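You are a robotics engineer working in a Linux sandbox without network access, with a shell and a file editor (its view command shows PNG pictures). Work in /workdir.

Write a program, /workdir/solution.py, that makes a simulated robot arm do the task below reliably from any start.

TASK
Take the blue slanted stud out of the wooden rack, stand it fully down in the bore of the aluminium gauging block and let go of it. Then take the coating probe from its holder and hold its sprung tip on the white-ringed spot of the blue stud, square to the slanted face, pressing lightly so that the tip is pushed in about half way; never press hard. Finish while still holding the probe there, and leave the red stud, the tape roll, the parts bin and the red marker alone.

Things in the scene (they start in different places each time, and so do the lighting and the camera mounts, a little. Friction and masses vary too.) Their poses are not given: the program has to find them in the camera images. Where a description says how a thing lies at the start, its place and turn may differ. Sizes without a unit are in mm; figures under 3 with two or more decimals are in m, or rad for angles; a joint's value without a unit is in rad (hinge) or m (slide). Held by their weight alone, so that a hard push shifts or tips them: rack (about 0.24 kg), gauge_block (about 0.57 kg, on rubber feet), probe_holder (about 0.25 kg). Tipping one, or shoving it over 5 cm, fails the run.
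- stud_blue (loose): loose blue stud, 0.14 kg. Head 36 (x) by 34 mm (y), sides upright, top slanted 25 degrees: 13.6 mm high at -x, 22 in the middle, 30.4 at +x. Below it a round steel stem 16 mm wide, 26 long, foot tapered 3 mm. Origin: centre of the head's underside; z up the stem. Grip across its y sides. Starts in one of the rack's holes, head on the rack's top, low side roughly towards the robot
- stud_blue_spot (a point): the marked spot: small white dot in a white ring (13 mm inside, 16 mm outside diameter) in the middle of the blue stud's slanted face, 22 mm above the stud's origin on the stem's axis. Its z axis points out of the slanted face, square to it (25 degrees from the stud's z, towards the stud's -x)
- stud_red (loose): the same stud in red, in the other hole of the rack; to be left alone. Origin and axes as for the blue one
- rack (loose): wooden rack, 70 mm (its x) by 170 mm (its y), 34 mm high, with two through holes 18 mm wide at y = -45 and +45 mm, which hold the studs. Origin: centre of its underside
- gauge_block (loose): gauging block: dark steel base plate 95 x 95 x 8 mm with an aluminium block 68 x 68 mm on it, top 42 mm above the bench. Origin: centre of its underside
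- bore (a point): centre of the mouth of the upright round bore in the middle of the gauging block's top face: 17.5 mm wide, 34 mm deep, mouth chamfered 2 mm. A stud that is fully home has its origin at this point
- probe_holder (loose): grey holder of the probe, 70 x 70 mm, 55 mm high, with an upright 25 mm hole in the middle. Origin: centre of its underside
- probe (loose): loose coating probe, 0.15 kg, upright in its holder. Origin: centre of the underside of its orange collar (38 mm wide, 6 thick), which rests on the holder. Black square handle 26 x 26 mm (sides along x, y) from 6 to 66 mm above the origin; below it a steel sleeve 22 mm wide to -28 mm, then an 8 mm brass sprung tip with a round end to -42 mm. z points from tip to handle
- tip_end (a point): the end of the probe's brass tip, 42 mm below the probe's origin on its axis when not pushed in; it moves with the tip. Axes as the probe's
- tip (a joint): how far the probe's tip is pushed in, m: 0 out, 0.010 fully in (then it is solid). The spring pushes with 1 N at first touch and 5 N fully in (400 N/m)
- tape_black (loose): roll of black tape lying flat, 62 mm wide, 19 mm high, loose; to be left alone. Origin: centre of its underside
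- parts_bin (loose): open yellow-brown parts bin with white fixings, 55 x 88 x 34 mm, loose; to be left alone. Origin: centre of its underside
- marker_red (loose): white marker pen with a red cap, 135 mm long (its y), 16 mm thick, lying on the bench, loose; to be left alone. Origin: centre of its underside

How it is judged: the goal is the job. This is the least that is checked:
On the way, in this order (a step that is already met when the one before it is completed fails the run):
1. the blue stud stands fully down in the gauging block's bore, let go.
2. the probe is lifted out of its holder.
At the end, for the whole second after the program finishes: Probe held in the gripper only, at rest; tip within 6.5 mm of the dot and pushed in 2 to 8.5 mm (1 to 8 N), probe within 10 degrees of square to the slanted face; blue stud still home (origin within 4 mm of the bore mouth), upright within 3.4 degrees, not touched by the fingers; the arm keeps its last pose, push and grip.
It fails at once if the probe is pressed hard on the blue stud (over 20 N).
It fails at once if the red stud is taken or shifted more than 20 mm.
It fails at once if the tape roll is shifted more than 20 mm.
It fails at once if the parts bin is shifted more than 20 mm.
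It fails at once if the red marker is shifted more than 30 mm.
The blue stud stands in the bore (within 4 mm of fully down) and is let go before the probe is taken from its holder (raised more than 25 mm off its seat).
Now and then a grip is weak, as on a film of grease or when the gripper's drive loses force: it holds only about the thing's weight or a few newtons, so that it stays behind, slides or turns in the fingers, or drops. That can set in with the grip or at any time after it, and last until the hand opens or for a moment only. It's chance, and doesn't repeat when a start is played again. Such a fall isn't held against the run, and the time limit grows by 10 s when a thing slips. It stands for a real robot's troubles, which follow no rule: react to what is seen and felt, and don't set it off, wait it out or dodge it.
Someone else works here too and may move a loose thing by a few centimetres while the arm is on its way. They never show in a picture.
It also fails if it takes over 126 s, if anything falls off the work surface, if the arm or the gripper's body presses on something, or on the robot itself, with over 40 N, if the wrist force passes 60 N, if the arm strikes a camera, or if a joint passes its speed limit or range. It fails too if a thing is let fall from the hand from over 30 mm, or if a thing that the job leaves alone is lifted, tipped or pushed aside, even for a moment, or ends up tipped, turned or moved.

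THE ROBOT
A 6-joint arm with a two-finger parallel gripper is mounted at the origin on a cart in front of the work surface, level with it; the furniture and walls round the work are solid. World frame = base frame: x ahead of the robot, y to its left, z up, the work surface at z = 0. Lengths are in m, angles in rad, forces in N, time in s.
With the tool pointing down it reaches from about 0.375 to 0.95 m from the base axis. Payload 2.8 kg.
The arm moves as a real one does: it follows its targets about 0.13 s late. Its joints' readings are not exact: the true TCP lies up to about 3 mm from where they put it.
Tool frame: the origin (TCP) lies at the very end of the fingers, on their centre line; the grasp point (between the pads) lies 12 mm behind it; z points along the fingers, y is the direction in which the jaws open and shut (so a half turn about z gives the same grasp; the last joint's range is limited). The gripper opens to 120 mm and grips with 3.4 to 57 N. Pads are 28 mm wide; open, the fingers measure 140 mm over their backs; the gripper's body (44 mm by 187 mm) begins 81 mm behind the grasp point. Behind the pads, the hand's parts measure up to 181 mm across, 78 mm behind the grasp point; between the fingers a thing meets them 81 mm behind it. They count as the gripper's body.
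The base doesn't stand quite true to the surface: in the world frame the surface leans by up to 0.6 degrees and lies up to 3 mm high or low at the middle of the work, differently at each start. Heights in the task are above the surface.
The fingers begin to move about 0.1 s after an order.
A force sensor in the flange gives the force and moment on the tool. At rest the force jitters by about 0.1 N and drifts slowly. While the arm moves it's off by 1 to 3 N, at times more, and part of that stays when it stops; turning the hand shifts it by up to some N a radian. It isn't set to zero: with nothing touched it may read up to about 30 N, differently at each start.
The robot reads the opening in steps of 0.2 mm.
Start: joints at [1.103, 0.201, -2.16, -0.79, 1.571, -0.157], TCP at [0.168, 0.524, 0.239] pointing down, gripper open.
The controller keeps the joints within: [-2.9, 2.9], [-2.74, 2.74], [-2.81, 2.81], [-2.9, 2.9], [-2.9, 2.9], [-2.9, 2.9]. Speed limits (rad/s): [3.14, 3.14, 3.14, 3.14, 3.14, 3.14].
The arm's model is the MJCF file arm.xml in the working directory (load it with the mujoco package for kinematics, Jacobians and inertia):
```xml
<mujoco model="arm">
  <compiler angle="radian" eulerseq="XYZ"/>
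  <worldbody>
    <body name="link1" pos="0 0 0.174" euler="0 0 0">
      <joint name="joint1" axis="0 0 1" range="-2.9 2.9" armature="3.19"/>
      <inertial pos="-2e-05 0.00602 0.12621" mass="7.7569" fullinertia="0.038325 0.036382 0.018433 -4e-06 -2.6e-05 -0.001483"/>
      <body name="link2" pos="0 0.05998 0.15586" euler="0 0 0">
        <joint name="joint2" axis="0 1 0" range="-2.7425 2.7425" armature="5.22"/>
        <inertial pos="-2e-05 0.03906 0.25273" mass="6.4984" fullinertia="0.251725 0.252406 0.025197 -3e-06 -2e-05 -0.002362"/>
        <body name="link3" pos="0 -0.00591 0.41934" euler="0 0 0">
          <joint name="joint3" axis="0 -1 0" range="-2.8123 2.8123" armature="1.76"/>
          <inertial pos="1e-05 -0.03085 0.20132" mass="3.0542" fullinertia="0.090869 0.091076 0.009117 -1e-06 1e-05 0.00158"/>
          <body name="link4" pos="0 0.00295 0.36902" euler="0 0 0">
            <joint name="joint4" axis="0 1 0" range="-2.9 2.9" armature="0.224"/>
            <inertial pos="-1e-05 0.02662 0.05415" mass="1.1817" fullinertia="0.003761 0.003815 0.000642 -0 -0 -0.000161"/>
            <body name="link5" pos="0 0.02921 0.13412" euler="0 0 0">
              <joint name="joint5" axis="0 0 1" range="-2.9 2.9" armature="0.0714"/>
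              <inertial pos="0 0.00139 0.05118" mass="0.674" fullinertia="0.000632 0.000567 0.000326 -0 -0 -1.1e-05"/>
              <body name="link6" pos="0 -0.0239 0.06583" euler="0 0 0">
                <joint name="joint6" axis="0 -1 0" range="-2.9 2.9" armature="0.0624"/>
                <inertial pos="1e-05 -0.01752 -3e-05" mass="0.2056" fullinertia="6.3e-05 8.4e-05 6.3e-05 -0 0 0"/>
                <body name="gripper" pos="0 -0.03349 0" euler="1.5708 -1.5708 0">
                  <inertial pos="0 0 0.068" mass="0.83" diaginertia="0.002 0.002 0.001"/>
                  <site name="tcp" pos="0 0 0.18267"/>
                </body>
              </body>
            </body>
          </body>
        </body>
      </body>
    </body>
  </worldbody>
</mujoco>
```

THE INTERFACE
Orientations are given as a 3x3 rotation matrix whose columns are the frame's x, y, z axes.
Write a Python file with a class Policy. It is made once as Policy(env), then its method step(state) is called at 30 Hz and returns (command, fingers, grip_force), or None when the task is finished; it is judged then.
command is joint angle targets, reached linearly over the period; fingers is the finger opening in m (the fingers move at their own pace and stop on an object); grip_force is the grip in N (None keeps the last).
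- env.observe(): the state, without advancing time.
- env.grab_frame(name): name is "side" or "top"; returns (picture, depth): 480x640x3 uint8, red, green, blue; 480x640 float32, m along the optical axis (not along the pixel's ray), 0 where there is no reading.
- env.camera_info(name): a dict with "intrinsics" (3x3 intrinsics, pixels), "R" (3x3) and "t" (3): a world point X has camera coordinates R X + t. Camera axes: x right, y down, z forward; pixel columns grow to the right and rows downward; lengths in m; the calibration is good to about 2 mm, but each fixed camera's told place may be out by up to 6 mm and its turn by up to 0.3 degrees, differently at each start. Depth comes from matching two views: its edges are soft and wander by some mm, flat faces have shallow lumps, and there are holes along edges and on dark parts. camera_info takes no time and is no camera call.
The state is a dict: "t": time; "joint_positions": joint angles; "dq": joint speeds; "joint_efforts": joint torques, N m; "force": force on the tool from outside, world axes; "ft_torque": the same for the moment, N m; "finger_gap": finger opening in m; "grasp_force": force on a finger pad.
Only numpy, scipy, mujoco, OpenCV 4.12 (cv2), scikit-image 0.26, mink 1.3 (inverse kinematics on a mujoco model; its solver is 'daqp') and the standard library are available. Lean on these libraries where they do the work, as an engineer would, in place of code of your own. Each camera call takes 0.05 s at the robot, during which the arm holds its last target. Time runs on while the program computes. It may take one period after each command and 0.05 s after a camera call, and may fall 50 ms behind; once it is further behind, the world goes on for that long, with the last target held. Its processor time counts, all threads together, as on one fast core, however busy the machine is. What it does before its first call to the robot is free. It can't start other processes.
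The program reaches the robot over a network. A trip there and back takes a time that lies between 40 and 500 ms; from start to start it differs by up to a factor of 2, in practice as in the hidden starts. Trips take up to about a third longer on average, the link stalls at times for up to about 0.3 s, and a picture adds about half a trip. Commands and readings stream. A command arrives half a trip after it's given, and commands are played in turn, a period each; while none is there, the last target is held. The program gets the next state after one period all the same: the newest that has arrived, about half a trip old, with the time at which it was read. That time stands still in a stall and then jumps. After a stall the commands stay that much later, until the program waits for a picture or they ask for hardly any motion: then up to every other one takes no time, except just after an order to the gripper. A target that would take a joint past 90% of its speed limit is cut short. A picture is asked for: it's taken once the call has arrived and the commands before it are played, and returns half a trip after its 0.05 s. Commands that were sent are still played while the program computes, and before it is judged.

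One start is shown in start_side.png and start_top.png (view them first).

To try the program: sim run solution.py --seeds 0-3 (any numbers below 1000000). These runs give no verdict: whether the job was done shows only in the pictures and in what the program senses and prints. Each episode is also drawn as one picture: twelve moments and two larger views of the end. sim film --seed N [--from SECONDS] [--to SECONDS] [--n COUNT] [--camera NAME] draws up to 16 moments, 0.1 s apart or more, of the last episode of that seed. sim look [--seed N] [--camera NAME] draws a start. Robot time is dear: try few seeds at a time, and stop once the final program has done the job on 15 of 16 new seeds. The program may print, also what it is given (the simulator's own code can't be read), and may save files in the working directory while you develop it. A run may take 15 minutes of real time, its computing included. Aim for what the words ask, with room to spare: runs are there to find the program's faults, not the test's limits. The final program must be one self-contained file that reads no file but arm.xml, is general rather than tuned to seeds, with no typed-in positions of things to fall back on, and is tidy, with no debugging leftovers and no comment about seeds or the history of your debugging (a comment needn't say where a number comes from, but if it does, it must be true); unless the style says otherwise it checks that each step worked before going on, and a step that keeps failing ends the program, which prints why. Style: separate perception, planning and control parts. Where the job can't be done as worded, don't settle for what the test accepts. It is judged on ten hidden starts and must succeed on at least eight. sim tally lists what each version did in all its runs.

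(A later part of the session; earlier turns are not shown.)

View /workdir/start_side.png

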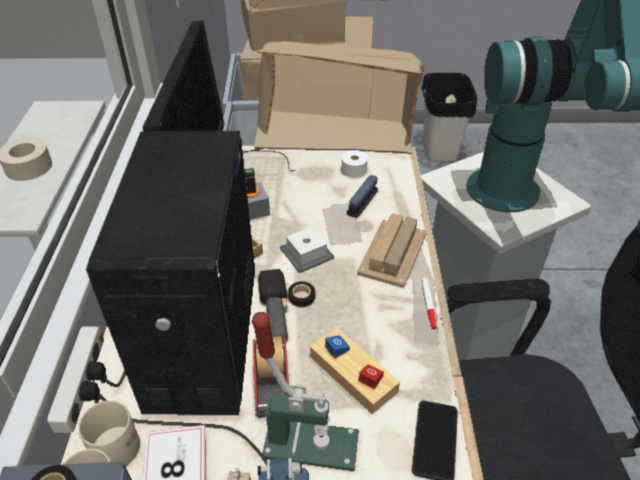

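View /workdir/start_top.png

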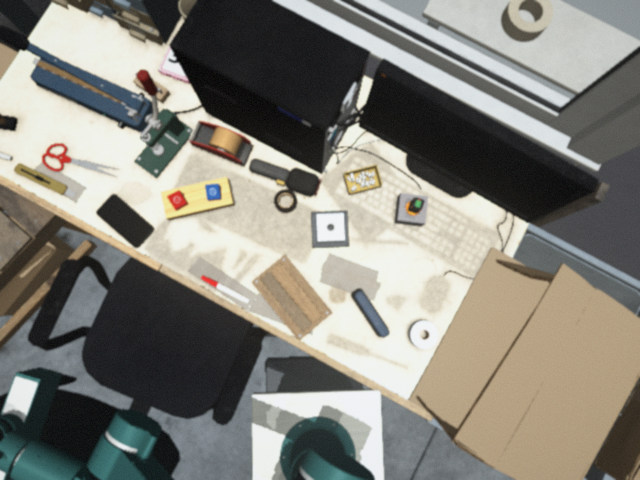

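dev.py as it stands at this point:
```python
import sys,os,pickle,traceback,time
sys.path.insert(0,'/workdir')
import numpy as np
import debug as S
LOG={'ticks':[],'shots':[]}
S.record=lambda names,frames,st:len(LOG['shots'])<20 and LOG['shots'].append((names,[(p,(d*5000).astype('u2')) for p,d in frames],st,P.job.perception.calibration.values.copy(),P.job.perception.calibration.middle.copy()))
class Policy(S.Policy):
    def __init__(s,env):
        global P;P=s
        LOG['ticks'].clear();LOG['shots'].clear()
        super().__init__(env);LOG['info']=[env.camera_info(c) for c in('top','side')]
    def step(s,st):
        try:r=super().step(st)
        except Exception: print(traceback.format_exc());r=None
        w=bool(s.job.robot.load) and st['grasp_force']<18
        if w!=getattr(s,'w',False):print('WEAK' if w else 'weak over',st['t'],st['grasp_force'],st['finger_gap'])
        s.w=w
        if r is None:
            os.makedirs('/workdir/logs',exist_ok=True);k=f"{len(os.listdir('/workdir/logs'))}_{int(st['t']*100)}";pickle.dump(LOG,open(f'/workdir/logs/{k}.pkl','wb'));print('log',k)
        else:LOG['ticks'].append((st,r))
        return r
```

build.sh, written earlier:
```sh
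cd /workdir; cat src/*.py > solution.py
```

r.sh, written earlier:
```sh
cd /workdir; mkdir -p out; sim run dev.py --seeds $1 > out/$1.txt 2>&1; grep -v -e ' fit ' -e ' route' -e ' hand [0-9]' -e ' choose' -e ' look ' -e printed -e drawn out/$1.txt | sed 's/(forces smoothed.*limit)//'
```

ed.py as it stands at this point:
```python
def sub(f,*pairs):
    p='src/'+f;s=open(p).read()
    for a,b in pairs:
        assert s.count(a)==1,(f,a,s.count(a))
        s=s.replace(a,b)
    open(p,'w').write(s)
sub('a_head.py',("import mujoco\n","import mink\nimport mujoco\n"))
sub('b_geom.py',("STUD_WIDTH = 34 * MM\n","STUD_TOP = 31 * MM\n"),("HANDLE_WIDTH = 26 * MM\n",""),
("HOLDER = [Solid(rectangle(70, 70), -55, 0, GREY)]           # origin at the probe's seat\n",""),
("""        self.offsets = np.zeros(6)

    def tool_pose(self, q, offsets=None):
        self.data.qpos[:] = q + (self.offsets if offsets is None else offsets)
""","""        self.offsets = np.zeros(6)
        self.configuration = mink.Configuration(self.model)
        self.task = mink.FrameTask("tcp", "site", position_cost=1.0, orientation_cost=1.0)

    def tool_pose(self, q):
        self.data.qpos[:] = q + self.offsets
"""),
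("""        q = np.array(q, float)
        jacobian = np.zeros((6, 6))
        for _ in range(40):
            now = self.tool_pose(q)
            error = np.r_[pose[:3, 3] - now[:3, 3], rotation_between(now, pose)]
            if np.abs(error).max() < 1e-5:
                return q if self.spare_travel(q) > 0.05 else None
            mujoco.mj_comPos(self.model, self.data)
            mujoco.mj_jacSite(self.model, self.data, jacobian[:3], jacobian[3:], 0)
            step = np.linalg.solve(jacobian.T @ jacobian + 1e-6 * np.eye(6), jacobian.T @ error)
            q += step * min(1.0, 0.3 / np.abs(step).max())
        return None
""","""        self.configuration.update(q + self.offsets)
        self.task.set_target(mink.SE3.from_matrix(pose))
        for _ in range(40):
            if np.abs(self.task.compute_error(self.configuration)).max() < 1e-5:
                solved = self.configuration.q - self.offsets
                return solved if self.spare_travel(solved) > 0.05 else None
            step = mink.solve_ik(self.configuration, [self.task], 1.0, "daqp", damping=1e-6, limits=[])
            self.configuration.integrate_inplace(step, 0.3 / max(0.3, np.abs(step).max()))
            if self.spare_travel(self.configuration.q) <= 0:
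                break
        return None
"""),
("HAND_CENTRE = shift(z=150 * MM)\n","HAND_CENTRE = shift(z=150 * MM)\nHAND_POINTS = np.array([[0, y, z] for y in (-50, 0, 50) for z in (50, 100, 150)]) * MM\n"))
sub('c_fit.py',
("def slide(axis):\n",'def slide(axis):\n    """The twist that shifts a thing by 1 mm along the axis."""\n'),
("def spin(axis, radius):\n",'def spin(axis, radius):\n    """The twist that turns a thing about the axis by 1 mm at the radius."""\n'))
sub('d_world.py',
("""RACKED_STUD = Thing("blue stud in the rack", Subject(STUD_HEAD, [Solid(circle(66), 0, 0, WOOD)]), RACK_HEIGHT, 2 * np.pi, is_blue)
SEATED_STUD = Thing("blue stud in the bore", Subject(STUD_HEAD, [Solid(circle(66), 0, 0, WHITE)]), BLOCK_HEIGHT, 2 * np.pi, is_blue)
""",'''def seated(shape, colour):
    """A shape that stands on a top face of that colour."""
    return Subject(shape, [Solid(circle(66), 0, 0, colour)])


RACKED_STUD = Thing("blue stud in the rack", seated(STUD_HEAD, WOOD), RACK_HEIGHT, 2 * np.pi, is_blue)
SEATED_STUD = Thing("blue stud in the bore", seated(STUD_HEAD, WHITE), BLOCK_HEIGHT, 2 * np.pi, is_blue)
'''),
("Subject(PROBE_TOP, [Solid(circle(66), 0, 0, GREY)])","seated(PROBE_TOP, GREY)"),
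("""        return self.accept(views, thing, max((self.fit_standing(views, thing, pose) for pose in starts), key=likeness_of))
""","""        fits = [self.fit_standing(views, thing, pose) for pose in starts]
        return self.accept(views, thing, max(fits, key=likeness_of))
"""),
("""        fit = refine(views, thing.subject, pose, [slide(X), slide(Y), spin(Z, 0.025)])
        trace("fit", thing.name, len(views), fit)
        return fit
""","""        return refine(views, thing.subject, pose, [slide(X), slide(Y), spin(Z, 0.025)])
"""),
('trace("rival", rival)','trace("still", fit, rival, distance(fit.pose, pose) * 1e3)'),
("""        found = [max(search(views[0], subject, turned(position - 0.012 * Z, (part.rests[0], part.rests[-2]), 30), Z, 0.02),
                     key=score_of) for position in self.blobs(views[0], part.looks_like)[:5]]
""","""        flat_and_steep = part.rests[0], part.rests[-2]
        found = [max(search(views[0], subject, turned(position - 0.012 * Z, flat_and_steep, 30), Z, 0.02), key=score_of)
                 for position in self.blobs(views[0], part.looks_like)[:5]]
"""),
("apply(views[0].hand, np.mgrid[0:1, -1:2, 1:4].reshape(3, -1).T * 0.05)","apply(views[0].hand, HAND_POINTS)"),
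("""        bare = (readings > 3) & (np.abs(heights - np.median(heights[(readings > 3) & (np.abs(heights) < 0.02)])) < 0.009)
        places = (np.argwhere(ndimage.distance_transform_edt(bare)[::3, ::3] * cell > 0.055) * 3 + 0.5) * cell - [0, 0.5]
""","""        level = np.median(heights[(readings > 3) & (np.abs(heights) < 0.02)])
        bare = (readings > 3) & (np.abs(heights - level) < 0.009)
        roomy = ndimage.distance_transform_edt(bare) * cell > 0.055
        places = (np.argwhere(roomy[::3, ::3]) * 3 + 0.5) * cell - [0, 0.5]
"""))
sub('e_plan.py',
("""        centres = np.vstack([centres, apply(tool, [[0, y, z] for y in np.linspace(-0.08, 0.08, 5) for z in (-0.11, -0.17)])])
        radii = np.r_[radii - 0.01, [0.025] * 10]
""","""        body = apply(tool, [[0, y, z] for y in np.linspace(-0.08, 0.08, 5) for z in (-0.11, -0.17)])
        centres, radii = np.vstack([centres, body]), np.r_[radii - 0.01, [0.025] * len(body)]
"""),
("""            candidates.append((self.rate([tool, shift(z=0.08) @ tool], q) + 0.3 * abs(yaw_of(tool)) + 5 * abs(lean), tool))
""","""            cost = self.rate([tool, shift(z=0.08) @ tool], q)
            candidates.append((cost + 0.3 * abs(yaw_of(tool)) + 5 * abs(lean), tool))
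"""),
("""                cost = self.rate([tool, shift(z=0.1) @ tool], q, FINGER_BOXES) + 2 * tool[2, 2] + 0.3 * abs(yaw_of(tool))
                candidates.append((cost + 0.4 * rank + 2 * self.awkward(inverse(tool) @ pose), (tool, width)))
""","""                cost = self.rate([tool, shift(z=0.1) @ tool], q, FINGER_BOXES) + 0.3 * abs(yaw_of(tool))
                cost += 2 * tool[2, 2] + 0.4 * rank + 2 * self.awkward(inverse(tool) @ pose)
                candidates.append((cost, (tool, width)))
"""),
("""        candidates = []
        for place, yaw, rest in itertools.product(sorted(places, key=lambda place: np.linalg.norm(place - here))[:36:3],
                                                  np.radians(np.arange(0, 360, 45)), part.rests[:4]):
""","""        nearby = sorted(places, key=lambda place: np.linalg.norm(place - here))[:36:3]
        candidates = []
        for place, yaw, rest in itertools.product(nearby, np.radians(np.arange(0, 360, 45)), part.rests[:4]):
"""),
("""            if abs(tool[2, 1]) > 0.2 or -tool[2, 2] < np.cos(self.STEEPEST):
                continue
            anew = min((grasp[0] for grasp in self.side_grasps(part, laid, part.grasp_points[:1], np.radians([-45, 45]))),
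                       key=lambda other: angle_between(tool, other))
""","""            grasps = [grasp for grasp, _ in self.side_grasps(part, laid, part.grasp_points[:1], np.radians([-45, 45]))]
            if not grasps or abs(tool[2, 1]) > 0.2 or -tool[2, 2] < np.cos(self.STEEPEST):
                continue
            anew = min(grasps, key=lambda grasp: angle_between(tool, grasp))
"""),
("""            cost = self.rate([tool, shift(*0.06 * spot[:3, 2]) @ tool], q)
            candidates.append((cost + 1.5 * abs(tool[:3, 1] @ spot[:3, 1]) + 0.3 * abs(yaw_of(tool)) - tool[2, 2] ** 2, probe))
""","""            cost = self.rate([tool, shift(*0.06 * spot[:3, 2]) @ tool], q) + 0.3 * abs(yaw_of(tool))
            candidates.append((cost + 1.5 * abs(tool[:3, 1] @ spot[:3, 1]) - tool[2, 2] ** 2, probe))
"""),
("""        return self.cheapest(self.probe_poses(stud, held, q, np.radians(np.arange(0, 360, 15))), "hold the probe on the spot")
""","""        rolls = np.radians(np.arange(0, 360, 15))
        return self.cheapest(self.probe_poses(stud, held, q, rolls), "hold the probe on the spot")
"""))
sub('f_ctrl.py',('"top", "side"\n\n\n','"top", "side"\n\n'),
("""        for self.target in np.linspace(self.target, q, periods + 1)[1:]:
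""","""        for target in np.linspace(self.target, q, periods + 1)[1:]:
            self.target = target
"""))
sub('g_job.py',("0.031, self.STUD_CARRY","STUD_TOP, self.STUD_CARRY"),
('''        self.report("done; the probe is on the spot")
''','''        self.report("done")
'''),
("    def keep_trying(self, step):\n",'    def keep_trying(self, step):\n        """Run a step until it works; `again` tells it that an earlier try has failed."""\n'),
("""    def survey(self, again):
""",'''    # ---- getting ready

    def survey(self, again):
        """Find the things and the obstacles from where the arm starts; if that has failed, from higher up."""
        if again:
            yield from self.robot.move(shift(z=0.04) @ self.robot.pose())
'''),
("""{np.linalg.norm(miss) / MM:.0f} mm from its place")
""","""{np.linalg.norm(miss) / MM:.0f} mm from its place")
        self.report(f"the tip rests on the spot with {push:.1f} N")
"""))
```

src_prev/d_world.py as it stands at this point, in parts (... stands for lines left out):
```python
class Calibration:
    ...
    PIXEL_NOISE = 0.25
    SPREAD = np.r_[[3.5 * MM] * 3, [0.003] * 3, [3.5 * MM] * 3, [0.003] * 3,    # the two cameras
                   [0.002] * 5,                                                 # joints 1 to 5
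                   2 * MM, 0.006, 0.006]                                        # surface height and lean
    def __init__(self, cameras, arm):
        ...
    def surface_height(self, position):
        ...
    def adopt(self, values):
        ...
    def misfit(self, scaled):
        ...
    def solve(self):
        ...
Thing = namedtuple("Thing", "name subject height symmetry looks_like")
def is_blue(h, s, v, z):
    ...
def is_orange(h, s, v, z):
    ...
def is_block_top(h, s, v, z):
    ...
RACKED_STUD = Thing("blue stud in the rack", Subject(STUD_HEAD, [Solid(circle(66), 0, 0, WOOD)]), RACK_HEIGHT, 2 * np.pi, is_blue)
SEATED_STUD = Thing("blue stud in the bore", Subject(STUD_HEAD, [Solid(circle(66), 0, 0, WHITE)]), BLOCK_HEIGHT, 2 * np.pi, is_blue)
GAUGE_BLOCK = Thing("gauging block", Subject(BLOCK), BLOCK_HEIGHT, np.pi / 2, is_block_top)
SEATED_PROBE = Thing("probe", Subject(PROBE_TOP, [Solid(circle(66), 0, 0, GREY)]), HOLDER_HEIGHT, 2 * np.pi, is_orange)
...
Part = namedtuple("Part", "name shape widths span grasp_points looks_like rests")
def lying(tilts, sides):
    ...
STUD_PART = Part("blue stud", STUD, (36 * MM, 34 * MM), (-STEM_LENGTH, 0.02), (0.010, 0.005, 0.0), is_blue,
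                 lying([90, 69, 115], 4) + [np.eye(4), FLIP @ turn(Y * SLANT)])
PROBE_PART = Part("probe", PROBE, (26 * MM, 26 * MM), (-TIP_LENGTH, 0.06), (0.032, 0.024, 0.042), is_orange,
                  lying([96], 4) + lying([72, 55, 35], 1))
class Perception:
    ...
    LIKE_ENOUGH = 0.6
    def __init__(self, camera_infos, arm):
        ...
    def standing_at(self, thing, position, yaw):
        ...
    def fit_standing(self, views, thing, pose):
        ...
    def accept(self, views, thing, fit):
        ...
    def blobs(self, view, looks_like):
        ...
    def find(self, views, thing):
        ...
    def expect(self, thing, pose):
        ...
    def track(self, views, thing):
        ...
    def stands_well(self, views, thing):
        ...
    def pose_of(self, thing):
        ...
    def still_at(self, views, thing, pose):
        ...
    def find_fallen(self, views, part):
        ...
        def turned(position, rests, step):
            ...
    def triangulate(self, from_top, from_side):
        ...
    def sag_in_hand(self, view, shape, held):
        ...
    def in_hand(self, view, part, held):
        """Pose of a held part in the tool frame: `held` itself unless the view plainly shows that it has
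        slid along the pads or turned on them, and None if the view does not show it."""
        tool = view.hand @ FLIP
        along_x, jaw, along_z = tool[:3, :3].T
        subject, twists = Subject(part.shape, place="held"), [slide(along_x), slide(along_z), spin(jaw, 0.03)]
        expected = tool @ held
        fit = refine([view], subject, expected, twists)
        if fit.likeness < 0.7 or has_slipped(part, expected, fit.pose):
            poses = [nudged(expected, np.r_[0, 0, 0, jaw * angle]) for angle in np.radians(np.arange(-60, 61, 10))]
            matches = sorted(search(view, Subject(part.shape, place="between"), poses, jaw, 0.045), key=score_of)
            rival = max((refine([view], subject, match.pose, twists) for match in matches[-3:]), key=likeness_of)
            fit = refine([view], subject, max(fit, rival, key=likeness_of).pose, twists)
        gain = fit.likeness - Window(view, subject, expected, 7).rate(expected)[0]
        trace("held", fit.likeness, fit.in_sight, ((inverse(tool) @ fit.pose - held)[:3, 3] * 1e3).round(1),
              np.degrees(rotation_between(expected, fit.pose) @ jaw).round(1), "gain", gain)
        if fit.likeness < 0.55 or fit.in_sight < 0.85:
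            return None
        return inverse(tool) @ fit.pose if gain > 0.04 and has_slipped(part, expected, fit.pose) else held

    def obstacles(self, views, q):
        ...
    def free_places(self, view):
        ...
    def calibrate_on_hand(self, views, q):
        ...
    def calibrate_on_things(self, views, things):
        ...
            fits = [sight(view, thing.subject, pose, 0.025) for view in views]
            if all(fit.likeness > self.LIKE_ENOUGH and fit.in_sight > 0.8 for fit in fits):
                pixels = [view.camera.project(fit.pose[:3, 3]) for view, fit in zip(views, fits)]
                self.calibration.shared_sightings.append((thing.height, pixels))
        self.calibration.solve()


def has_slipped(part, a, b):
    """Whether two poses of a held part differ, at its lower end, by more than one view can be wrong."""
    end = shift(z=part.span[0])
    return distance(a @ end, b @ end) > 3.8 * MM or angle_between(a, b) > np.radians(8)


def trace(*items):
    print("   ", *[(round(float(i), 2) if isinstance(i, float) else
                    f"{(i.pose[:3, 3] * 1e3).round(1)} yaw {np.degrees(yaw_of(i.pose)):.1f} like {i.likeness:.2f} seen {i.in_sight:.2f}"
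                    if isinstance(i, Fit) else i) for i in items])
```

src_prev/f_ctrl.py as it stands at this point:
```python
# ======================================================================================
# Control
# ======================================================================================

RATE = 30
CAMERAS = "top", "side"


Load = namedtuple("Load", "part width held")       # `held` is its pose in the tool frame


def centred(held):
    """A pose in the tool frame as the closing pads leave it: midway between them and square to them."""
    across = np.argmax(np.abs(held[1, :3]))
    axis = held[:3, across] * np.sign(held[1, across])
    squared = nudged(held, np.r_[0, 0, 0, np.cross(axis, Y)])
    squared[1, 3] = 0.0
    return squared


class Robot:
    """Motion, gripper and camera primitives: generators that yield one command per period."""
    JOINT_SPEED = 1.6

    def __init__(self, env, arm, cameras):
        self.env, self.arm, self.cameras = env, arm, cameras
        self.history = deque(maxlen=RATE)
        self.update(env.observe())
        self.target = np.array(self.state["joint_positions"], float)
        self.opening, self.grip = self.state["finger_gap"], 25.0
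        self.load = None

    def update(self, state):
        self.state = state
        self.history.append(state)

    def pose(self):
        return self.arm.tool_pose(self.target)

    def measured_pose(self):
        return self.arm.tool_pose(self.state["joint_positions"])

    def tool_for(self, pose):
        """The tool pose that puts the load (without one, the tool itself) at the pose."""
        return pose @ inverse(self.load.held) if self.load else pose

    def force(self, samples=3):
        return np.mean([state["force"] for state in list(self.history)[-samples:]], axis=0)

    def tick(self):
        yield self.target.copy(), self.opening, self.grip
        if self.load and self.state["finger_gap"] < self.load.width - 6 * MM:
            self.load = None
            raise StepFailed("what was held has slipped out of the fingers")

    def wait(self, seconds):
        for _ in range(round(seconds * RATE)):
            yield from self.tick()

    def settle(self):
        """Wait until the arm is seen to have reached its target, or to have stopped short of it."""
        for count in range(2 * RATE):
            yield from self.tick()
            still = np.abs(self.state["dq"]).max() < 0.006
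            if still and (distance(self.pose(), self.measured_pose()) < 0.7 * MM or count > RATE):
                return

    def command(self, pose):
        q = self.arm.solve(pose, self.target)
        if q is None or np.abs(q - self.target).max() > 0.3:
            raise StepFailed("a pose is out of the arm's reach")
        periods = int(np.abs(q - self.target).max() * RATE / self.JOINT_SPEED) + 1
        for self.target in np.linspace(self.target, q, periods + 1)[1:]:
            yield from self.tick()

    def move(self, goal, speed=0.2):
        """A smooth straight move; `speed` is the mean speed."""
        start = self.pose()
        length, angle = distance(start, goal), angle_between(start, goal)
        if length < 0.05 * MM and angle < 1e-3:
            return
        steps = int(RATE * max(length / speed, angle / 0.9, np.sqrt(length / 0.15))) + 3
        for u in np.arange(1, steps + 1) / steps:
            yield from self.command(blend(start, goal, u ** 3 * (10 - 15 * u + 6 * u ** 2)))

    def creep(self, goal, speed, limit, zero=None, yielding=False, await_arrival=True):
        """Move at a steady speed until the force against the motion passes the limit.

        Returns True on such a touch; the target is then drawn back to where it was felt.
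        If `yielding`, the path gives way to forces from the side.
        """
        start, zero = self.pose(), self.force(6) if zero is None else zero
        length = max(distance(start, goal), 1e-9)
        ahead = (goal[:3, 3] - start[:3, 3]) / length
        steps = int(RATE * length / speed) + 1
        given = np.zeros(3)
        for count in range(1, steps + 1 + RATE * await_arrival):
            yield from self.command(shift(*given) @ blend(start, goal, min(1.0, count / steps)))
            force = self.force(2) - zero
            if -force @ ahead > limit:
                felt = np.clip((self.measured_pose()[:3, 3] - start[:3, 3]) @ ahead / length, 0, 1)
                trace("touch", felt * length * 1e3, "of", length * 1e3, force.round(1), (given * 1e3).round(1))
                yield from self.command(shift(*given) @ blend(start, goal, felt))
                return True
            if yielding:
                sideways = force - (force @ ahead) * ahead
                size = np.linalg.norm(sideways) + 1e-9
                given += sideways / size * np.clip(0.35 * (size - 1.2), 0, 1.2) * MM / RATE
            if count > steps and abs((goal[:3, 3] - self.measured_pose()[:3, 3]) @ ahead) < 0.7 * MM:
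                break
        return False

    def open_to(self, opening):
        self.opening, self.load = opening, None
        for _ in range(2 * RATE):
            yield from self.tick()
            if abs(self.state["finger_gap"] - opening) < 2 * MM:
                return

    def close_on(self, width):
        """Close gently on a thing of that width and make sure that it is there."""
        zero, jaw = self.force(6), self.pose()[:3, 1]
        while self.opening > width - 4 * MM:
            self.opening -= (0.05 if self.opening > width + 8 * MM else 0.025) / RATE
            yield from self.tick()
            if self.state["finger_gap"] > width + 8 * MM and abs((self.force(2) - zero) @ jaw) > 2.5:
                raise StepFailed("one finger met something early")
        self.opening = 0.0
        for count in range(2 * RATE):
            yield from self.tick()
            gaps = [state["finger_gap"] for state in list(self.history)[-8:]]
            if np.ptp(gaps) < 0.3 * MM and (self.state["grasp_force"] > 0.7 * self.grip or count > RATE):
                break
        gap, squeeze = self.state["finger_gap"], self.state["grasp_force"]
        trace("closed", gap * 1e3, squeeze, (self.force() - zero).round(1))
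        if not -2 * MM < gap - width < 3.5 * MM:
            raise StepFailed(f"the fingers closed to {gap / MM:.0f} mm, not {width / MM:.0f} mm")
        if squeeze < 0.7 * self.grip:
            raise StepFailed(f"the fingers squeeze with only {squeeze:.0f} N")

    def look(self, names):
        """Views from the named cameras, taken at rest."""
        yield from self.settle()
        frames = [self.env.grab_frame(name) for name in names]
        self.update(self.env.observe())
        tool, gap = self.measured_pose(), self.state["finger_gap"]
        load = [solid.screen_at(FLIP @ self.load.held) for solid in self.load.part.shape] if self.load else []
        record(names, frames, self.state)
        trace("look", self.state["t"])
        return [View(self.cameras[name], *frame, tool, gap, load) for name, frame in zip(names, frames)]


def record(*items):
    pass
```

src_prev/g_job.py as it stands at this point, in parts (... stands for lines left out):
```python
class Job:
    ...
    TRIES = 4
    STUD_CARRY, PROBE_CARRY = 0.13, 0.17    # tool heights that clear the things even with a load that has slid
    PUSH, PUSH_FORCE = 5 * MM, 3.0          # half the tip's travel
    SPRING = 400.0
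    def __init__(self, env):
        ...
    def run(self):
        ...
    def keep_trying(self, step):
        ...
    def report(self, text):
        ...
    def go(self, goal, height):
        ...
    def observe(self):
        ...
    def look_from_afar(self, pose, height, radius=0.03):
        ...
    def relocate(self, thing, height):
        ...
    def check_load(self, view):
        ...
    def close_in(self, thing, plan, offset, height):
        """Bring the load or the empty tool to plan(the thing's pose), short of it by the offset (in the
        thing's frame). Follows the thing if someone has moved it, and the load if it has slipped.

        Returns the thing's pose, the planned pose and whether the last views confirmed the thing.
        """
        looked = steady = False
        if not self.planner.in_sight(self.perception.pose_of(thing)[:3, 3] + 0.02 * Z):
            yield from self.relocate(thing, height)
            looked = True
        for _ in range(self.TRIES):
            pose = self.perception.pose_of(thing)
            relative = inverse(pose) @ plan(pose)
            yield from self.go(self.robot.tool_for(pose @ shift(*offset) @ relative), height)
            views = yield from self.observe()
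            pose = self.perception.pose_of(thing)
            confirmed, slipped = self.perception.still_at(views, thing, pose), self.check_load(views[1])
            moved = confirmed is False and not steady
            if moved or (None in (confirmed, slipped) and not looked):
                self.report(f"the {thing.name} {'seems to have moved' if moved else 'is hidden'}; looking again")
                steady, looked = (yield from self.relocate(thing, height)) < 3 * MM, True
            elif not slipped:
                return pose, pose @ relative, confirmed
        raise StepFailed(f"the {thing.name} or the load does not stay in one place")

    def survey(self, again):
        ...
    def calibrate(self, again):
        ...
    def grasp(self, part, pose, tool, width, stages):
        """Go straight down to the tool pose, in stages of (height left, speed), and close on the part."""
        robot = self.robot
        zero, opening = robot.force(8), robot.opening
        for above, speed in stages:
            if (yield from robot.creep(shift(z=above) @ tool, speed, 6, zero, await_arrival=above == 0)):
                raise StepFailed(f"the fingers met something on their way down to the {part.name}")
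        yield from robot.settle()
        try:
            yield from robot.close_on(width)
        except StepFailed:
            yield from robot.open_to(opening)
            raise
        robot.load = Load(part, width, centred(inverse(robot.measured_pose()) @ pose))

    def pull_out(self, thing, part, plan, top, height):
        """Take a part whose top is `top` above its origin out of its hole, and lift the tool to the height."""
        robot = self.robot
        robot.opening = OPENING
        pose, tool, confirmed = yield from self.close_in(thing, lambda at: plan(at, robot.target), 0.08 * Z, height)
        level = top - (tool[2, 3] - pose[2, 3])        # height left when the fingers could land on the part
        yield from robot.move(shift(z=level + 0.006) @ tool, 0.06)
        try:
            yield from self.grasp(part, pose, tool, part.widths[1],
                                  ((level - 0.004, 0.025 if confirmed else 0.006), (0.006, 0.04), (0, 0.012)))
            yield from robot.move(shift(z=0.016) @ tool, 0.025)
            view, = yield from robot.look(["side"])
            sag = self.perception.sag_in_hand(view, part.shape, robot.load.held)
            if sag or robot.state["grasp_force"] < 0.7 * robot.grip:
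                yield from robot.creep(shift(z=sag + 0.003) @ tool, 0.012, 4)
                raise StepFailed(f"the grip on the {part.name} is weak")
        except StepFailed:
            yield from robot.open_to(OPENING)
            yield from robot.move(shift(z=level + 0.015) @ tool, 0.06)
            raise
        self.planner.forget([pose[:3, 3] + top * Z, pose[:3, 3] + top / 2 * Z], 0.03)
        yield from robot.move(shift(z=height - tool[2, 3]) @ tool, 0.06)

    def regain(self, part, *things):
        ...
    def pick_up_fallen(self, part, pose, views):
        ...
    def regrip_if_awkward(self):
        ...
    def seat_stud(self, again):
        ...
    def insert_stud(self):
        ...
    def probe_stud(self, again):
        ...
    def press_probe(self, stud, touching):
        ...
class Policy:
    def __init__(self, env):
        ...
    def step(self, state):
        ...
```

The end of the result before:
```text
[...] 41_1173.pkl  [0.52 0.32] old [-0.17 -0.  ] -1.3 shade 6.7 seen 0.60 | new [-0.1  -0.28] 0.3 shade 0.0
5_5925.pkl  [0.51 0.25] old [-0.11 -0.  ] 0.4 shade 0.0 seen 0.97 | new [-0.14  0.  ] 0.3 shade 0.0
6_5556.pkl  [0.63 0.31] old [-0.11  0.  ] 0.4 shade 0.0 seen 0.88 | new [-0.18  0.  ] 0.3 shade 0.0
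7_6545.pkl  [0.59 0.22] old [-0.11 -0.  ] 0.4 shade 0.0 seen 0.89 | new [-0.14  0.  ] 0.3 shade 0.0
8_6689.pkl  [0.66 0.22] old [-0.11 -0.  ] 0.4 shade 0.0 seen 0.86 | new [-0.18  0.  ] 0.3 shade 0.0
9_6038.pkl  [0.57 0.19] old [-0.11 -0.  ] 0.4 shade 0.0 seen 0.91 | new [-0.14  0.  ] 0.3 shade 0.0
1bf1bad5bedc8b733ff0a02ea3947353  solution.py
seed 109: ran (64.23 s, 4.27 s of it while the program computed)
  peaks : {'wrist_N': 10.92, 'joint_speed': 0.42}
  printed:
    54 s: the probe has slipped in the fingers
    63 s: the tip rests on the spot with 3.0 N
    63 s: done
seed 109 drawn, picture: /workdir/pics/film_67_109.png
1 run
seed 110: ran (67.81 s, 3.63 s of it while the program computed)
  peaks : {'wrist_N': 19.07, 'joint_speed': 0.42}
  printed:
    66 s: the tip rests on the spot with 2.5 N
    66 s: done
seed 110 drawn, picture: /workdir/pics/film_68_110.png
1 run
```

```bash
cd /workdir && sim film --seed 109 --from 42 --to 64 --n 12 --camera side; python - <<'E'
import cv2,numpy as np
T=[]
for f,(x,y) in (('pics/film_67_109.png',(858,860)),('pics/film_68_110.png',(915,880))):
    im=cv2.imread(f);T.append(cv2.resize(im[y-70:y+40,x-55:x+55],None,fx=7,fy=7,interpolation=cv2.INTER_CUBIC))
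cv2.imwrite('pics/ends.png',np.hstack(T))
E
```

View /workdir/pics/ends.png

```text
picture: /workdir/pics/part_1_109.png
```

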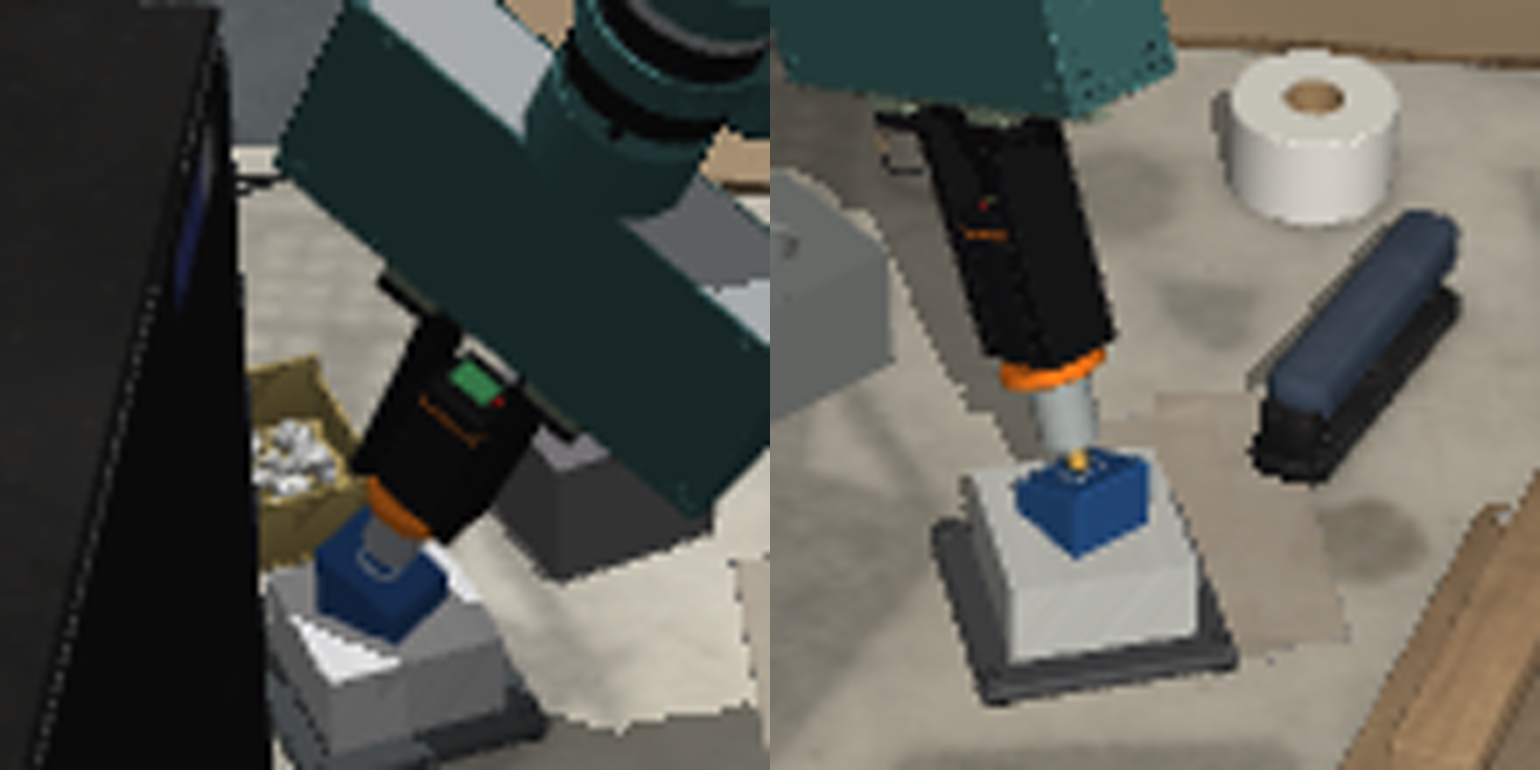

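```bash
cd /workdir; sh r.sh 109 >/dev/null; sed -n '/closed 2[4-7]/,$p' out/109.txt
```

```text
        closed 25.94 24.99 [-0.3 -0.  -1.3]
        look 45.85
        sag [0.56 0.57 0.49 0.38 0.27 0.2  0.16 0.13 0.11]
        choose hold the probe on the spot -0.1 18
        route 30.0 1
        look 50.95
        hand 0.76 0.71 [-0.  0. -0.]
        hand 0.81 0.99 [-0.1 -0.1  0.1]
        still [ 596.8 -155.9   43.9] yaw -61.9 like 0.81 seen 1.00 0.78 1.62
        held 0.67 0.94 [-1.1  0.  -3. ] -0.1 gain 0.14
        look 52.96
        held 0.66 0.93 [-2.6 -0.  -2.7] -1.0 gain 0.14
    53 s: the probe has slipped in the fingers
        push 4.1 [ 0.17 -1.12  4.1 ]
        push 3.04 [-0.34 -0.76  3.04]
        look 61.28
        held 0.59 0.92 [ 1.3  0.  -1.5] 0.0 gain 0.0
        still [ 597.6 -155.6   43.9] yaw -57.6 like 0.80 seen 0.68 0.85 2.44
        final push 3.04 miss [-0.1  0.3  3.2]
    62 s: the tip rests on the spot with 3.0 N
    62 s: done
    log 42_6196
seed 109 drawn, picture: /workdir/pics/film_69_109.png
1 run
```

```bash
cd /workdir; cat t10.py; grep -h -B1 "has slipped in" out/*.txt | grep held | head -30; echo; grep -h "^ *held [0-9]" out/{2-7,8-17,8,12,14,17,2?-2?}.txt | awk '{print $2}' | sort | uniq -c | tr '\n' ';'
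```

```text
import debug as solution,os
from sh import *
from multiprocessing import Pool
def one(k):
  L,P,views=load(k);R=[]
  for i,s in enumerate(L['shots']):
    g=s[2]['finger_gap']
    if not(.025<g<.035):continue
    v=views(i)[-1];P.calibration.adopt(L['shots'][min(i+1,len(L['shots'])-1)][3]);tool=P.arm.tool_pose(s[2]['joint_positions']);v.hand=tool@FLIP
    if tool[2,3]<.09 or (g>.03 and tool[2,2]>-.99):continue
    part,h=(STUD_PART,inverse(STUD_GRASP)) if g>.03 else (PROBE_PART,inverse(shift(z=.0085)@FLIP))
    for name,dh in (('none',np.eye(4)),('z6',shift(z=-.006)),('z15',shift(z=-.015)),('r15',shift(z=-.012)@turn(Y*.26)@shift(z=.012)),('r35',shift(z=-.02)@turn(-Y*.6)@shift(z=.012))):
        solution.trace=lambda *a:None;h2=dh@h;r=P.in_hand(v,part,h2)
        e=None if r is None else distance(r@shift(z=part.span[0]),h@shift(z=part.span[0]))*1e3
        R.append((part.name,name,'none' if r is None else 'kept' if r is h2 else 'ok' if e<3.5 else 'off',k,i,e))
  return R
ks=[f[:-4] for f in os.listdir('logs') if '_' in f and (int(f.split('_')[0])<25 or f[:2] in('30','31','32','34','35'))]
R=sum(Pool(4).map(one,ks),[])
import collections
for k,v in sorted(collections.Counter(r[:3] for r in R).items()):print(k,v)
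for r in R:
    if r[2]=='off':print(r)
        held again 0.88 0.73 [-0.6 -0.  -3.3] -2.7
        held again 0.84 0.89 [-1.4  0.   3.4] -1.9
        held again 0.61 0.85 [ 1.9  0.  -1.6] 1.8
        held again 0.69 0.98 [ 1.6 -0.   3.2] -1.5
        held again 0.66 0.89 [1.4 0.  1.5] 10.3
        held again 0.65 0.95 [ 1.5 -0.   1.2] 8.7
        held again 0.66 0.99 [0.8 0.  1.3] 7.4
        held again 0.8 1.0 [-1.5  0.  -2.2] -1.0
        held again 0.6 0.74 [3.3 0.  3.6] 11.4
        held again 0.66 0.75 [2.1 0.  4.8] 8.8
        held again 0.68 0.94 [2.4 0.  4.3] 9.0
        held again 0.72 0.97 [ 1.8 -0.   6.7] 7.3
        held 0.66 0.93 [-2.6 -0.  -2.7] -1.0 gain 0.14
        held again 0.64 1.0 [ 2.6  0.  -3.4] 0.0
        held again 0.83 1.0 [ 0.2  0.  -1.6] 7.1
        held again 0.76 0.57 [-4.7  0.   4.1] -4.8
        held again 0.84 1.0 [ 5.  -0.  -4.2] 5.0
        held again 0.79 0.64 [-3.5  0.   3.2] -2.4
        held again 0.8 1.0 [-1.4 -0.   3.7] 0.1
        held again 0.77 1.0 [-1.8  0.   4.1] -7.9
        held again 0.63 1.0 [-3.1  0.  -1.5] -4.0
        held again 0.77 1.0 [ 0.   0.  -2.7] 5.7
        held again 0.78 1.0 [ 0.   0.  -2.6] 5.8

      2 0.0;      1 0.39;      1 0.5;      1 0.55;      1 0.57;      1 0.58;      1 0.6;      1 0.61;      2 0.62;      5 0.63;      5 0.64;      2 0.65;      2 0.66;      2 0.67;      3 0.68;      1 0.69;      6 0.7;      3 0.71;      8 0.72;      2 0.73;      2 0.74;      2 0.75;     11 0.76;      8 0.77;      9 0.78;      5 0.79;      8 0.8;      3 0.81;      3 0.82;      2 0.83;      4 0.84;      5 0.85;      1 0.87;
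```

```bash
cd /workdir; sed -i "s/f\[:2\] in('30','31','32','34','35')/f[:2] in('30','31','32','34','35','42')/" t10.py; echo BEFORE; python t10.py
cat > ed5.py <<'E'
exec(open('ed.py').read().split("sub('a_head")[0])
sub('d_world.py',('''def has_slipped(part, a, b):
    """Whether two poses of a held part differ, at its lower end, by more than one view can be wrong."""
    end = shift(z=part.span[0])
    return distance(a @ end, b @ end) > 3.8 * MM or angle_between(a, b) > np.radians(8)
''','''def has_slipped(part, a, b, camera):
    """Whether two poses of a held part differ by more than one view can be wrong: in their turn, or in
    the place of its lower end across the line of sight."""
    end, other_end = (apply(pose, part.span[0] * Z) for pose in (a, b))
    across = np.linalg.norm(np.cross(other_end - end, unit(camera.centre - end)))
    return across > 3.3 * MM or angle_between(a, b) > np.radians(8)
'''),
("fit.likeness < 0.7 or has_slipped(part, expected, fit.pose)","fit.likeness < 0.7 or has_slipped(part, expected, fit.pose, view.camera)"),
("        return inverse(tool) @ fit.pose if gain > 0.04 and has_slipped(part, expected, fit.pose) else held\n",
"        plain = gain > 0.04 and has_slipped(part, expected, fit.pose, view.camera)\n        return inverse(tool) @ fit.pose if plain else held\n"))
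E
python ed5.py; sh build.sh; echo AFTER; python t10.py
```

```text
BEFORE
('blue stud', 'none', 'kept') 38
('blue stud', 'none', 'none') 13
('blue stud', 'none', 'off') 2
('blue stud', 'r15', 'kept') 2
('blue stud', 'r15', 'none') 13
('blue stud', 'r15', 'off') 5
('blue stud', 'r15', 'ok') 33
('blue stud', 'r35', 'none') 14
('blue stud', 'r35', 'off') 5
('blue stud', 'r35', 'ok') 34
('blue stud', 'z15', 'none') 14
('blue stud', 'z15', 'off') 4
('blue stud', 'z15', 'ok') 35
('blue stud', 'z6', 'kept') 9
('blue stud', 'z6', 'none') 12
('blue stud', 'z6', 'off') 3
('blue stud', 'z6', 'ok') 29
('probe', 'none', 'kept') 48
('probe', 'none', 'none') 7
('probe', 'none', 'off') 1
('probe', 'r15', 'kept') 1
('probe', 'r15', 'none') 7
('probe', 'r15', 'off') 7
('probe', 'r15', 'ok') 41
('probe', 'r35', 'none') 9
('probe', 'r35', 'off') 8
('probe', 'r35', 'ok') 39
('probe', 'z15', 'none') 11
('probe', 'z15', 'off') 9
('probe', 'z15', 'ok') 36
('probe', 'z6', 'kept') 2
('probe', 'z6', 'none') 9
('probe', 'z6', 'off') 1
('probe', 'z6', 'ok') 44
('probe', 'r15', 'off', '23_7242', 9, np.float64(3.560636688833075))
('probe', 'r35', 'off', '23_7242', 9, np.float64(4.150398595602537))
('probe', 'z15', 'off', '14_6778', 12, np.float64(3.958757018355805))
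('probe', 'z15', 'off', '7_6545', 12, np.float64(4.805639110024237))
('probe', 'r35', 'off', '7_6545', 12, np.float64(4.4785722205159235))
('blue stud', 'none', 'off', '32_8183', 4, np.float64(4.0659462836118285))
('blue stud', 'z15', 'off', '32_8183', 4, np.float64(4.061309514392178))
('blue stud', 'r15', 'off', '32_8183', 4, np.float64(3.7364944794694464))
('blue stud', 'r35', 'off', '32_8183', 4, np.float64(4.012825824828932))
('probe', 'z6', 'off', '9_6038', 10, np.float64(3.695910502837348))
('probe', 'z15', 'off', '9_6038', 10, np.float64(3.6672338744739297))
('probe', 'r15', 'off', '9_6038', 10, np.float64(3.6675043630857087))
('probe', 'r35', 'off', '9_6038', 10, np.float64(3.8420948093330445))
('probe', 'r15', 'off', '5_5925', 10, np.float64(5.278855249745832))
('probe', 'r35', 'off', '5_5925', 10, np.float64(5.291867193172745))
('probe', 'z15', 'off', '19_6722', 10, np.float64(13.065642556207411))
('probe', 'z15', 'off', '6_5556', 10, np.float64(4.247237121423609))
('probe', 'r15', 'off', '6_5556', 10, np.float64(4.278552487993366))
('probe', 'r35', 'off', '6_5556', 10, np.float64(4.225681459794468))
('probe', 'r35', 'off', '18_6226', 12, np.float64(3.5677915441443964))
('probe', 'z15', 'off', '13_5870', 9, np.float64(12.8662888144718))
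('blue stud', 'z6', 'off', '21_6244', 4, np.float64(4.528366266392765))
('blue stud', 'z15', 'off', '21_6244', 4, np.float64(3.570422423475965))
('blue stud', 'r15', 'off', '21_6244', 4, np.float64(3.7640604351200495))
('probe', 'r15', 'off', '21_6244', 8, np.float64(7.619460499931565))
('probe', 'r15', 'off', '21_6244', 9, np.float64(3.9207970849786595))
('probe', 'r35', 'off', '21_6244', 9, np.float64(3.8679138045681483))
('blue stud', 'r35', 'off', '24_8610', 6, np.float64(4.058226894114296))
('blue stud', 'r35', 'off', '24_8610', 8, np.float64(4.857335680070007))
('probe', 'none', 'off', '42_6196', 9, np.float64(3.816463290877823))
('blue stud', 'z15', 'off', '20_7080', 4, np.float64(4.4347052828306515))
('blue stud', 'r15', 'off', '20_7080', 4, np.float64(4.367921487089411))
('blue stud', 'r35', 'off', '20_7080', 4, np.float64(4.226374596797344))
('blue stud', 'r15', 'off', '20_7080', 6, np.float64(3.7936872860075357))
('probe', 'z15', 'off', '20_7080', 12, np.float64(4.80377641343415))
('probe', 'r15', 'off', '20_7080', 12, np.float64(5.282833802144323))
('probe', 'r35', 'off', '20_7080', 12, np.float64(4.90336470742536))
('blue stud', 'none', 'off', '10_5653', 4, np.float64(5.227839385996771))
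('blue stud', 'z6', 'off', '10_5653', 4, np.float64(5.215853758370887))
('blue stud', 'z15', 'off', '10_5653', 4, np.float64(5.8629643113109475))
('blue stud', 'r15', 'off', '10_5653', 4, np.float64(6.0145518102602376))
('blue stud', 'r35', 'off', '10_5653', 4, np.float64(5.985443805132788))
('probe', 'z15', 'off', '10_5653', 10, np.float64(4.196611174426107))
('blue stud', 'z6', 'off', '22_6718', 5, np.float64(13.90976238549984))
('probe', 'z15', 'off', '22_6718', 12, np.float64(4.003282805432837))
AFTER
('blue stud', 'none', 'kept') 40
('blue stud', 'none', 'none') 13
('blue stud', 'r15', 'kept') 4
('blue stud', 'r15', 'none') 13
('blue stud', 'r15', 'off') 4
('blue stud', 'r15', 'ok') 32
('blue stud', 'r35', 'none') 14
('blue stud', 'r35', 'off') 5
('blue stud', 'r35', 'ok') 34
('blue stud', 'z15', 'none') 14
('blue stud', 'z15', 'off') 4
('blue stud', 'z15', 'ok') 35
('blue stud', 'z6', 'kept') 13
('blue stud', 'z6', 'none') 12
('blue stud', 'z6', 'off') 3
('blue stud', 'z6', 'ok') 25
('probe', 'none', 'kept') 49
('probe', 'none', 'none') 7
('probe', 'r15', 'kept') 1
('probe', 'r15', 'none') 7
('probe', 'r15', 'off') 7
('probe', 'r15', 'ok') 41
('probe', 'r35', 'none') 9
('probe', 'r35', 'off') 8
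('probe', 'r35', 'ok') 39
('probe', 'z15', 'none') 11
('probe', 'z15', 'off') 9
('probe', 'z15', 'ok') 36
('probe', 'z6', 'kept') 2
('probe', 'z6', 'none') 9
('probe', 'z6', 'off') 1
('probe', 'z6', 'ok') 44
('probe', 'r15', 'off', '23_7242', 9, np.float64(3.560636688833075))
('probe', 'r35', 'off', '23_7242', 9, np.float64(4.150398595602537))
('probe', 'z15', 'off', '14_6778', 12, np.float64(3.958757018355805))
('probe', 'z15', 'off', '7_6545', 12, np.float64(4.805639110024237))
('probe', 'r35', 'off', '7_6545', 12, np.float64(4.4785722205159235))
('blue stud', 'z15', 'off', '32_8183', 4, np.float64(4.061309514392178))
('blue stud', 'r15', 'off', '32_8183', 4, np.float64(3.7364944794694464))
('blue stud', 'r35', 'off', '32_8183', 4, np.float64(4.012825824828932))
('probe', 'z6', 'off', '9_6038', 10, np.float64(3.695910502837348))
('probe', 'z15', 'off', '9_6038', 10, np.float64(3.6672338744739297))
('probe', 'r15', 'off', '9_6038', 10, np.float64(3.6675043630857087))
('probe', 'r35', 'off', '9_6038', 10, np.float64(3.8420948093330445))
('probe', 'r15', 'off', '5_5925', 10, np.float64(5.278855249745832))
('probe', 'r35', 'off', '5_5925', 10, np.float64(5.291867193172745))
('probe', 'z15', 'off', '19_6722', 10, np.float64(13.065642556207411))
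('probe', 'z15', 'off', '6_5556', 10, np.float64(4.247237121423609))
('probe', 'r15', 'off', '6_5556', 10, np.float64(4.278552487993366))
('probe', 'r35', 'off', '6_5556', 10, np.float64(4.225681459794468))
('probe', 'r35', 'off', '18_6226', 12, np.float64(3.5677915441443964))
('probe', 'z15', 'off', '13_5870', 9, np.float64(12.8662888144718))
('blue stud', 'z6', 'off', '21_6244', 4, np.float64(4.528366266392765))
('blue stud', 'z15', 'off', '21_6244', 4, np.float64(3.570422423475965))
('probe', 'r15', 'off', '21_6244', 8, np.float64(7.619460499931565))
('probe', 'r15', 'off', '21_6244', 9, np.float64(3.9207970849786595))
('probe', 'r35', 'off', '21_6244', 9, np.float64(3.8679138045681483))
('blue stud', 'r35', 'off', '24_8610', 6, np.float64(4.058226894114296))
('blue stud', 'r35', 'off', '24_8610', 8, np.float64(4.857335680070007))
('blue stud', 'z15', 'off', '20_7080', 4, np.float64(4.4347052828306515))
('blue stud', 'r15', 'off', '20_7080', 4, np.float64(4.367921487089411))
('blue stud', 'r35', 'off', '20_7080', 4, np.float64(4.226374596797344))
('blue stud', 'r15', 'off', '20_7080', 6, np.float64(3.7936872860075357))
('probe', 'z15', 'off', '20_7080', 12, np.float64(4.80377641343415))
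('probe', 'r15', 'off', '20_7080', 12, np.float64(5.282833802144323))
('probe', 'r35', 'off', '20_7080', 12, np.float64(4.90336470742536))
('blue stud', 'z6', 'off', '10_5653', 4, np.float64(5.215853758370887))
('blue stud', 'z15', 'off', '10_5653', 4, np.float64(5.8629643113109475))
('blue stud', 'r15', 'off', '10_5653', 4, np.float64(6.0145518102602376))
('blue stud', 'r35', 'off', '10_5653', 4, np.float64(5.985443805132788))
('probe', 'z15', 'off', '10_5653', 10, np.float64(4.196611174426107))
('blue stud', 'z6', 'off', '22_6718', 5, np.float64(13.90976238549984))
('probe', 'z15', 'off', '22_6718', 12, np.float64(4.003282805432837))
```

```bash
cd /workdir; awk 'length>120' solution.py; md5sum solution.py; for s in 200 201 202 203; do sim run solution.py --seeds $s > fin/$s.txt 2>&1 & done; wait; cat fin/20[0-3].txt | sed 's/(forces smoothed.*limit)//' | grep -v -e drawn -e '^1 run' -e printed:
```

```text
0f213d54a895434213607e848611084c  solution.py
seed 200: ran (63.83 s, 3.26 s of it while the program computed)
  peaks : {'wrist_N': 18.83, 'joint_speed': 0.46}
    62 s: the tip rests on the spot with 3.0 N
    62 s: done
seed 201: ran (66.81 s, 3.12 s of it while the program computed)
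  peaks : {'wrist_N': 16.61, 'joint_speed': 0.44}
    65 s: the tip rests on the spot with 3.0 N
    65 s: done
seed 202: ran (103.62 s, 3.92 s of it while the program computed)
  peaks : {'wrist_N': 13.04, 'joint_speed': 0.45}
    51 s: the fingers squeeze with only 4 N; trying again
    70 s: the fingers squeeze with only 4 N; trying again
    102 s: the tip rests on the spot with 3.0 N
    102 s: done
seed 203: ran (66.5 s, 4.19 s of it while the program computed)
  peaks : {'wrist_N': 12.4, 'joint_speed': 0.41}; upsets: ['gauge_block was moved 23 mm at 17.9 s']
    21 s: the gauging block seems to have moved; looking again
    65 s: the tip rests on the spot with 2.7 N
    65 s: done
```

```bash
cd /workdir; cat > ed6.py <<'E'
exec(open('ed.py').read().split("sub('a_head")[0])
sub('f_ctrl.py',("""    def tick(self):
""","""    def grips_firmly(self):
        return self.state["grasp_force"] > 0.7 * self.grip

    def tick(self):
"""),
("""(self.state["grasp_force"] > 0.7 * self.grip or count > RATE)""","(self.grips_firmly() or count > RATE)"),
("""        gap, squeeze = self.state["finger_gap"], self.state["grasp_force"]
        trace("closed", gap * 1e3, squeeze,""","""        gap = self.state["finger_gap"]
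        trace("closed", gap * 1e3, self.state["grasp_force"],"""),
("""        if squeeze < 0.7 * self.grip:
            raise StepFailed(f"the fingers squeeze with only {squeeze:.0f} N")
""",""))
sub('g_job.py',("""        try:
            yield from robot.close_on(width)
        except StepFailed:
            yield from robot.open_to(opening)
            raise
        robot.load = Load(part, width, centred(inverse(robot.measured_pose()) @ pose))
""","""        for _ in range(self.TRIES):
            try:
                yield from robot.close_on(width)
            except StepFailed:
                yield from robot.open_to(opening)
                raise
            if robot.grips_firmly():
                robot.load = Load(part, width, centred(inverse(robot.measured_pose()) @ pose))
                return
            self.report(f"the fingers squeeze with only {robot.state['grasp_force']:.0f} N; opening them again")
            yield from robot.open_to(opening)
        raise StepFailed(f"the grip on the {part.name} stays weak")
"""),
("""if sag or robot.state["grasp_force"] < 0.7 * robot.grip:""","if sag or not robot.grips_firmly():"))
E
python ed6.py; sh build.sh; cat inj.py inj.txt inj2.py inj2.txt
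cat > inj3.py <<'E'
import sys
sys.path.insert(0,'/workdir')
import dev
class Policy(dev.Policy):
    n=0;was=False
    def step(s,st):
        on=st['grasp_force']>1
        if on and not s.was:s.n+=1
        s.was=on
        if on and s.n in(1,3):st=dict(st,grasp_force=4.0)
        return super().step(st)
E
```

```text
import sys;sys.path.insert(0,'/workdir')
import dev,debug as S,numpy as np
WHAT=open('/workdir/inj.txt').read().split()
class Policy(dev.Policy):
    n=None
    def step(s,st):
        r=super().step(st);rb=s.job.robot
        if r and s.n is None and rb.load and rb.load.part.name.startswith(WHAT[0]):
            y=rb.measured_pose()[1,3]
            if (y<float(WHAT[1])) if WHAT[0]=='blue' else (y>s.y0+float(WHAT[1])): s.n=8;print('INJECT',st['t'])
        if not rb.load: s.y0=rb.measured_pose()[1,3]
        if s.n: s.n-=1;r=(r[0],0.05,r[2])
        return r
blue 0.08
import sys;sys.path.insert(0,'/workdir')
import dev,debug as S,numpy as np
WHAT=open('/workdir/inj2.txt').read().split()
class Policy(dev.Policy):
    n=None
    def step(s,st):
        r=super().step(st);rb=s.job.robot
        if r and s.n is None and rb.load and rb.load.part.name.startswith(WHAT[0]):
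            y=rb.measured_pose()[1,3]
            if (y<float(WHAT[1])) if WHAT[0]=='blue' else (y>s.y0+float(WHAT[1])): s.n=8;print('INJECT',st['t'])
        if not rb.load: s.y0=rb.measured_pose()[1,3]
        if s.n: s.n-=1;r=(r[0],0.05,r[2])
        return r
probe 0.03
```

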